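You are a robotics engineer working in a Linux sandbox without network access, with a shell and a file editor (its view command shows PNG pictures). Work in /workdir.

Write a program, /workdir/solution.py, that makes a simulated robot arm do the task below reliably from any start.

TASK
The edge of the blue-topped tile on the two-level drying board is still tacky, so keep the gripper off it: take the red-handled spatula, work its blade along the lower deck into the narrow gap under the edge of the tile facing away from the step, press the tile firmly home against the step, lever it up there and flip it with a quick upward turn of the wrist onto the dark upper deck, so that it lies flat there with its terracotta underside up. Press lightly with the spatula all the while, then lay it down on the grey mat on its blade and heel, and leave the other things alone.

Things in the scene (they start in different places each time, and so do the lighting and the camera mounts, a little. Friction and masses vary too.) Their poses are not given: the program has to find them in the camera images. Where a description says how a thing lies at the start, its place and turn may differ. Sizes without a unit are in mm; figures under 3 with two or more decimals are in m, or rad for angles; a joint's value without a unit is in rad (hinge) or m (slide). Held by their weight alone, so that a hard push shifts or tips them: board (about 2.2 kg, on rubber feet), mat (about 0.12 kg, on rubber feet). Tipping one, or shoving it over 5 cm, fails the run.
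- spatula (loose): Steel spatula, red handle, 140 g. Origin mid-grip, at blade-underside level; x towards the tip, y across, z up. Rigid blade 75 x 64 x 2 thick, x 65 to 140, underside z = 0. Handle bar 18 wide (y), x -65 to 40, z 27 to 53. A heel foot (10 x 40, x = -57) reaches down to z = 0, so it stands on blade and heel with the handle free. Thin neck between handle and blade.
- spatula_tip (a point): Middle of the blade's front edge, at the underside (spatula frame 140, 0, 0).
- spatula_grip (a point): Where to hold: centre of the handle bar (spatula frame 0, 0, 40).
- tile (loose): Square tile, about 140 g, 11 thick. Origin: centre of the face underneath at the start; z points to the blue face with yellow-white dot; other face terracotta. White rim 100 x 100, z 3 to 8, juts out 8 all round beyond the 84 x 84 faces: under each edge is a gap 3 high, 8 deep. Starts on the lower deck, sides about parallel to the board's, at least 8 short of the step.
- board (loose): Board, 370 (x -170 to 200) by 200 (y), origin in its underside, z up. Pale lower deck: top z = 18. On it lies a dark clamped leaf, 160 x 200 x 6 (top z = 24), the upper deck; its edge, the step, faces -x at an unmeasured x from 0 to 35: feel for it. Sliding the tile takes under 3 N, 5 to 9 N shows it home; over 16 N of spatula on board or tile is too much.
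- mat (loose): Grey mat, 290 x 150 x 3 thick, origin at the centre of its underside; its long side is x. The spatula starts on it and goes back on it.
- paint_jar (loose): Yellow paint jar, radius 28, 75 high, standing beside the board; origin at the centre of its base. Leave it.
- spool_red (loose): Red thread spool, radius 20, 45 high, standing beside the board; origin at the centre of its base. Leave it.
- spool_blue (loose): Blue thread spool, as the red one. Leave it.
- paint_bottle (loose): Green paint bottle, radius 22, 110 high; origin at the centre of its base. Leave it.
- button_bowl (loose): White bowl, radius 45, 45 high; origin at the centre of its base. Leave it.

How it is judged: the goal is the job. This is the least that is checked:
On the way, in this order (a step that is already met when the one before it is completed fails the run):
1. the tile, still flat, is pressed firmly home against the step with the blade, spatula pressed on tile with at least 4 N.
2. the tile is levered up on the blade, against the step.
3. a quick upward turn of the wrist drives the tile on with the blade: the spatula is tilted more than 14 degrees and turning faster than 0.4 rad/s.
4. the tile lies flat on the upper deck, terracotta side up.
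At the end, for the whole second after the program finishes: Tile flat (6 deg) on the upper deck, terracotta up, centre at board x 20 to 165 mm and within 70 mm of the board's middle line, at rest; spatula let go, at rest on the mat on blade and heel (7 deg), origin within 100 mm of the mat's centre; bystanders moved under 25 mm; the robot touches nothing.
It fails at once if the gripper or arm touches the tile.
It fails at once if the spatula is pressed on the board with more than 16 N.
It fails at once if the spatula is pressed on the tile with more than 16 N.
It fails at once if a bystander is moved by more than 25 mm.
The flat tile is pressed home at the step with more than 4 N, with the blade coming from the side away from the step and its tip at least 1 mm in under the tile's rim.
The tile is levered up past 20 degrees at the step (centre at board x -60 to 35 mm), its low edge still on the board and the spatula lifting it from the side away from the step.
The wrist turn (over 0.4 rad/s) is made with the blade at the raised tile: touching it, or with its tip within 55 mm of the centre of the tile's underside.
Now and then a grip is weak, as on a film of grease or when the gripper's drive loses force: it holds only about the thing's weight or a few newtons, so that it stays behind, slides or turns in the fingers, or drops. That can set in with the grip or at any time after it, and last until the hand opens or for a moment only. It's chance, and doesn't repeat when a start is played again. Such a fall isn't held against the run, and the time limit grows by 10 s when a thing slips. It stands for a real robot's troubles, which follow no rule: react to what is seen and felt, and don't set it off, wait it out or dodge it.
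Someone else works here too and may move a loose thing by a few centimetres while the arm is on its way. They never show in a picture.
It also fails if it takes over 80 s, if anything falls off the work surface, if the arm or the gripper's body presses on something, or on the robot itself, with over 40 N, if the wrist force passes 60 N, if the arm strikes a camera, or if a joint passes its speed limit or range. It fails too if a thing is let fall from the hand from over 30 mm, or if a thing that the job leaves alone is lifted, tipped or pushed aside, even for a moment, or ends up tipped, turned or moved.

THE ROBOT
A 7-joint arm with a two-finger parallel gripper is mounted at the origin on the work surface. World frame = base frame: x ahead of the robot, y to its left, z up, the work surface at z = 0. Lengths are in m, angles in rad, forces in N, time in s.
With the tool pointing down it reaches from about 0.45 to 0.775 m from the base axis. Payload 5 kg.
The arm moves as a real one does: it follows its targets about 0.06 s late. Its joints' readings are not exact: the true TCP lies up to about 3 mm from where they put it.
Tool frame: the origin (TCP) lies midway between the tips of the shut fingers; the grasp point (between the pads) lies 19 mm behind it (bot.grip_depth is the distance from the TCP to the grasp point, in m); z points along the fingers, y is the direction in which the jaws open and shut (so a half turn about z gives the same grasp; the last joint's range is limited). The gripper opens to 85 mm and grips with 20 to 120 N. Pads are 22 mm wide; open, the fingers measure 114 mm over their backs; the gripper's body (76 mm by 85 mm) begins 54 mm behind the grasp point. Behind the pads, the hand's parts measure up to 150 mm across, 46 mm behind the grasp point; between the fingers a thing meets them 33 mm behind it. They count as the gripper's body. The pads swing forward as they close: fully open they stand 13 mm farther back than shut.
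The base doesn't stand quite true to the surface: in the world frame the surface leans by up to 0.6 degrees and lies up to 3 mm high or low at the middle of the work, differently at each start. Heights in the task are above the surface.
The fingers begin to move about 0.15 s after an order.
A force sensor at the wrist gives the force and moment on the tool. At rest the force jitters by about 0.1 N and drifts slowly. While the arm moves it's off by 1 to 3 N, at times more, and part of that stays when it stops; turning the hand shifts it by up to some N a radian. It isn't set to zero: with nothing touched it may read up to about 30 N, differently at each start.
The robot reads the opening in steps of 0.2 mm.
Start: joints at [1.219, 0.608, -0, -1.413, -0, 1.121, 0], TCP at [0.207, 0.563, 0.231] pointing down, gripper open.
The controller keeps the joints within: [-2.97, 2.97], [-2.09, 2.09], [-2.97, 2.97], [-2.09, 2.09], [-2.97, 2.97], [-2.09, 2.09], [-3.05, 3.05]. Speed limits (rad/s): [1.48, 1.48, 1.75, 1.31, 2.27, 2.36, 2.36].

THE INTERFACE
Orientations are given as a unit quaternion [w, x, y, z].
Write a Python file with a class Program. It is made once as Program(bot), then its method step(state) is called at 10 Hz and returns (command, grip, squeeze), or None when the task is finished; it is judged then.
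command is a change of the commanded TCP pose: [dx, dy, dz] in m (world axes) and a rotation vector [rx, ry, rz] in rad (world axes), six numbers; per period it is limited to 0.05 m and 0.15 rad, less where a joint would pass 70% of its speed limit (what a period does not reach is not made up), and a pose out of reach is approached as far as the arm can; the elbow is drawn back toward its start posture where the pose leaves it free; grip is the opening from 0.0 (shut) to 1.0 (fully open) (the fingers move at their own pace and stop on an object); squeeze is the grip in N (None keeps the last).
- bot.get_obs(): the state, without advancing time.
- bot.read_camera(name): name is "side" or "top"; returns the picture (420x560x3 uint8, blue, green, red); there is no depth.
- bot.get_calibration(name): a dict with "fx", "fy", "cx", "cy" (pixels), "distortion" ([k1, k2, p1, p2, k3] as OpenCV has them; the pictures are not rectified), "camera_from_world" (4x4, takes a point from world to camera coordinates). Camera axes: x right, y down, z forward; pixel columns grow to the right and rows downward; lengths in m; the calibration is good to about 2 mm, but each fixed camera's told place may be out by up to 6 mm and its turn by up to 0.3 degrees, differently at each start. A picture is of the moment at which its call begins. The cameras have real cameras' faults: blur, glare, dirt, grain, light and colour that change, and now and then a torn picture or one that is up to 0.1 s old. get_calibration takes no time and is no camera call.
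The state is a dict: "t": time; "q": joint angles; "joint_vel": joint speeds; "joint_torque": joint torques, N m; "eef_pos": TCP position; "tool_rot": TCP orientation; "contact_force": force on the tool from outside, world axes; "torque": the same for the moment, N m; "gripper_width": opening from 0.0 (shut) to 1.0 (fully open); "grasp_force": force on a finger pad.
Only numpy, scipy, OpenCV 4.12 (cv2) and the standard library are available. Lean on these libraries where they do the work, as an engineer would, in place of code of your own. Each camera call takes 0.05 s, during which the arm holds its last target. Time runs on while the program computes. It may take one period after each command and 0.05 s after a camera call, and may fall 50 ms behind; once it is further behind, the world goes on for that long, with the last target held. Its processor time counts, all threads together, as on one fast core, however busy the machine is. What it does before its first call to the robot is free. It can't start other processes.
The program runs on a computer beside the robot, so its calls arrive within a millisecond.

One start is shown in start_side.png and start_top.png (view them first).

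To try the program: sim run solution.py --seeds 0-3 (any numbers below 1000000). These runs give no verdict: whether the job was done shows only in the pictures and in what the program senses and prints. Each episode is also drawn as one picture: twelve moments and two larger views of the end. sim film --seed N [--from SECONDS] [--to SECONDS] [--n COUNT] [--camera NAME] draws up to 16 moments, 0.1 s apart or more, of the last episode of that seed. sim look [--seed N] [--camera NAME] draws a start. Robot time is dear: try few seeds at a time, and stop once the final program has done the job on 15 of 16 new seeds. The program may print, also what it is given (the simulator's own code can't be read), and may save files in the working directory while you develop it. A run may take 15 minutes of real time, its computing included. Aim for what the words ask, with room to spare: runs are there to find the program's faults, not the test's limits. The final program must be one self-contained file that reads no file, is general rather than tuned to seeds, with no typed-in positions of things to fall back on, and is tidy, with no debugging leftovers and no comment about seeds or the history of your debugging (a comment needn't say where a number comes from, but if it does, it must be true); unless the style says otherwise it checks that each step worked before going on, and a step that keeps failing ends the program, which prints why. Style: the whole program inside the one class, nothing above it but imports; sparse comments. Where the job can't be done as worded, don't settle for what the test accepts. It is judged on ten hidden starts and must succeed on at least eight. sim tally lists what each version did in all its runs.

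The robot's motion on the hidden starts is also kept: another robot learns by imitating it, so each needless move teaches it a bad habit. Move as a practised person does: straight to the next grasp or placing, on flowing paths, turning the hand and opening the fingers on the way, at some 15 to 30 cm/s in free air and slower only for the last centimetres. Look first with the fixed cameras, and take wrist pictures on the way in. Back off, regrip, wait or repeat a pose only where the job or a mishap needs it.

View /workdir/start_side.png

View /workdir/start_top.png

```bash
cd /workdir; ls -la; sim --help; sim run --help; sim film --help; sim look --help; nproc; python3 -c "import cv2,scipy,sys;print(cv2.__version__,scipy.__version__,sys.version)"; pip list 2>/dev/null
```

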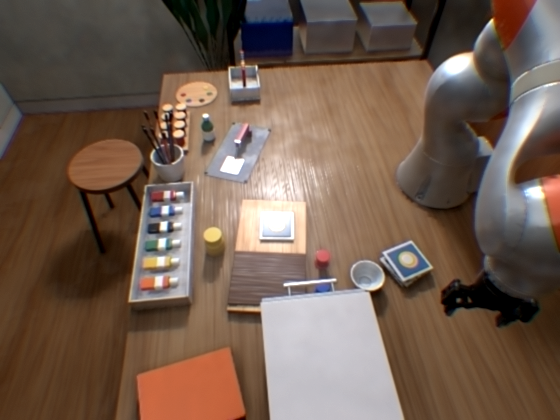

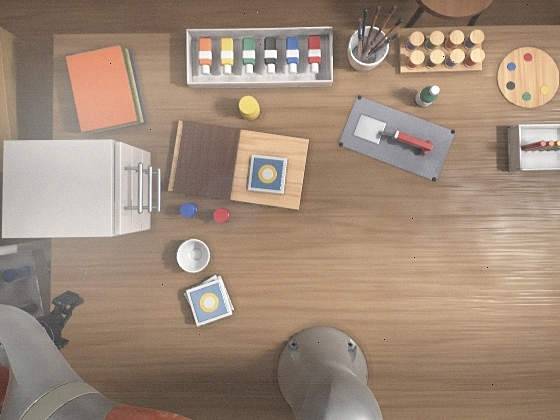

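```text
total 676
drwxr-xr-x  3 agent agent   4096 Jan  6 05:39 .
drwxr-xr-x 23 root  root    4096 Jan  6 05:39 ..
drwxr-xr-x  2 agent agent   4096 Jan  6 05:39 pics
-rw-r--r--  1 agent agent 284927 Jan  1  1970 start_side.png
-rw-r--r--  1 agent agent 390942 Jan  1  1970 start_top.png
usage: sim [-h] {run,look,film,tally} ...

positional arguments:
  {run,look,film,tally}

options:
  -h, --help            show this help message and exit
usage: sim run [-h] [--seeds SEEDS] [--film] program

positional arguments:
  program

options:
  -h, --help     show this help message and exit
  --seeds SEEDS
  --film
usage: sim film [-h] [--seed SEED] [--from START] [--to STOP] [--n N]
                [--camera CAMERA]

options:
  -h, --help       show this help message and exit
  --seed SEED
  --from START
  --to STOP
  --n N
  --camera CAMERA
usage: sim look [-h] [--seed SEED] [--camera CAMERA]

options:
  -h, --help       show this help message and exit
  --seed SEED
  --camera CAMERA
4
4.12.0 1.16.1 3.13.15 (main, Aug  5 2026, 12:25:43) [GCC 15.3.0]
```

```bash
cd /workdir; for s in 1 2 3; do sim look --seed $s; done; sim look --seed 1 --camera top; sim look --seed 1 --camera foo; ls -la pics; sim tally
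```

```text
picture: /workdir/pics/look_1.png
picture: /workdir/pics/look_2.png
picture: /workdir/pics/look_3.png
picture: /workdir/pics/look_4.png
total 1144
drwxr-xr-x 2 agent agent   4096 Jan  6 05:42 .
drwxr-xr-x 3 agent agent   4096 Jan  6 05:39 ..
-rw-r--r-- 1 agent agent 289850 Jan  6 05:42 look_1.png
-rw-r--r-- 1 agent agent 280904 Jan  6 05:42 look_2.png
-rw-r--r-- 1 agent agent 293863 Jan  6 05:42 look_3.png
-rw-r--r-- 1 agent agent 293897 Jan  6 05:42 look_4.png
no runs yet
refused: cameras: side, top
```

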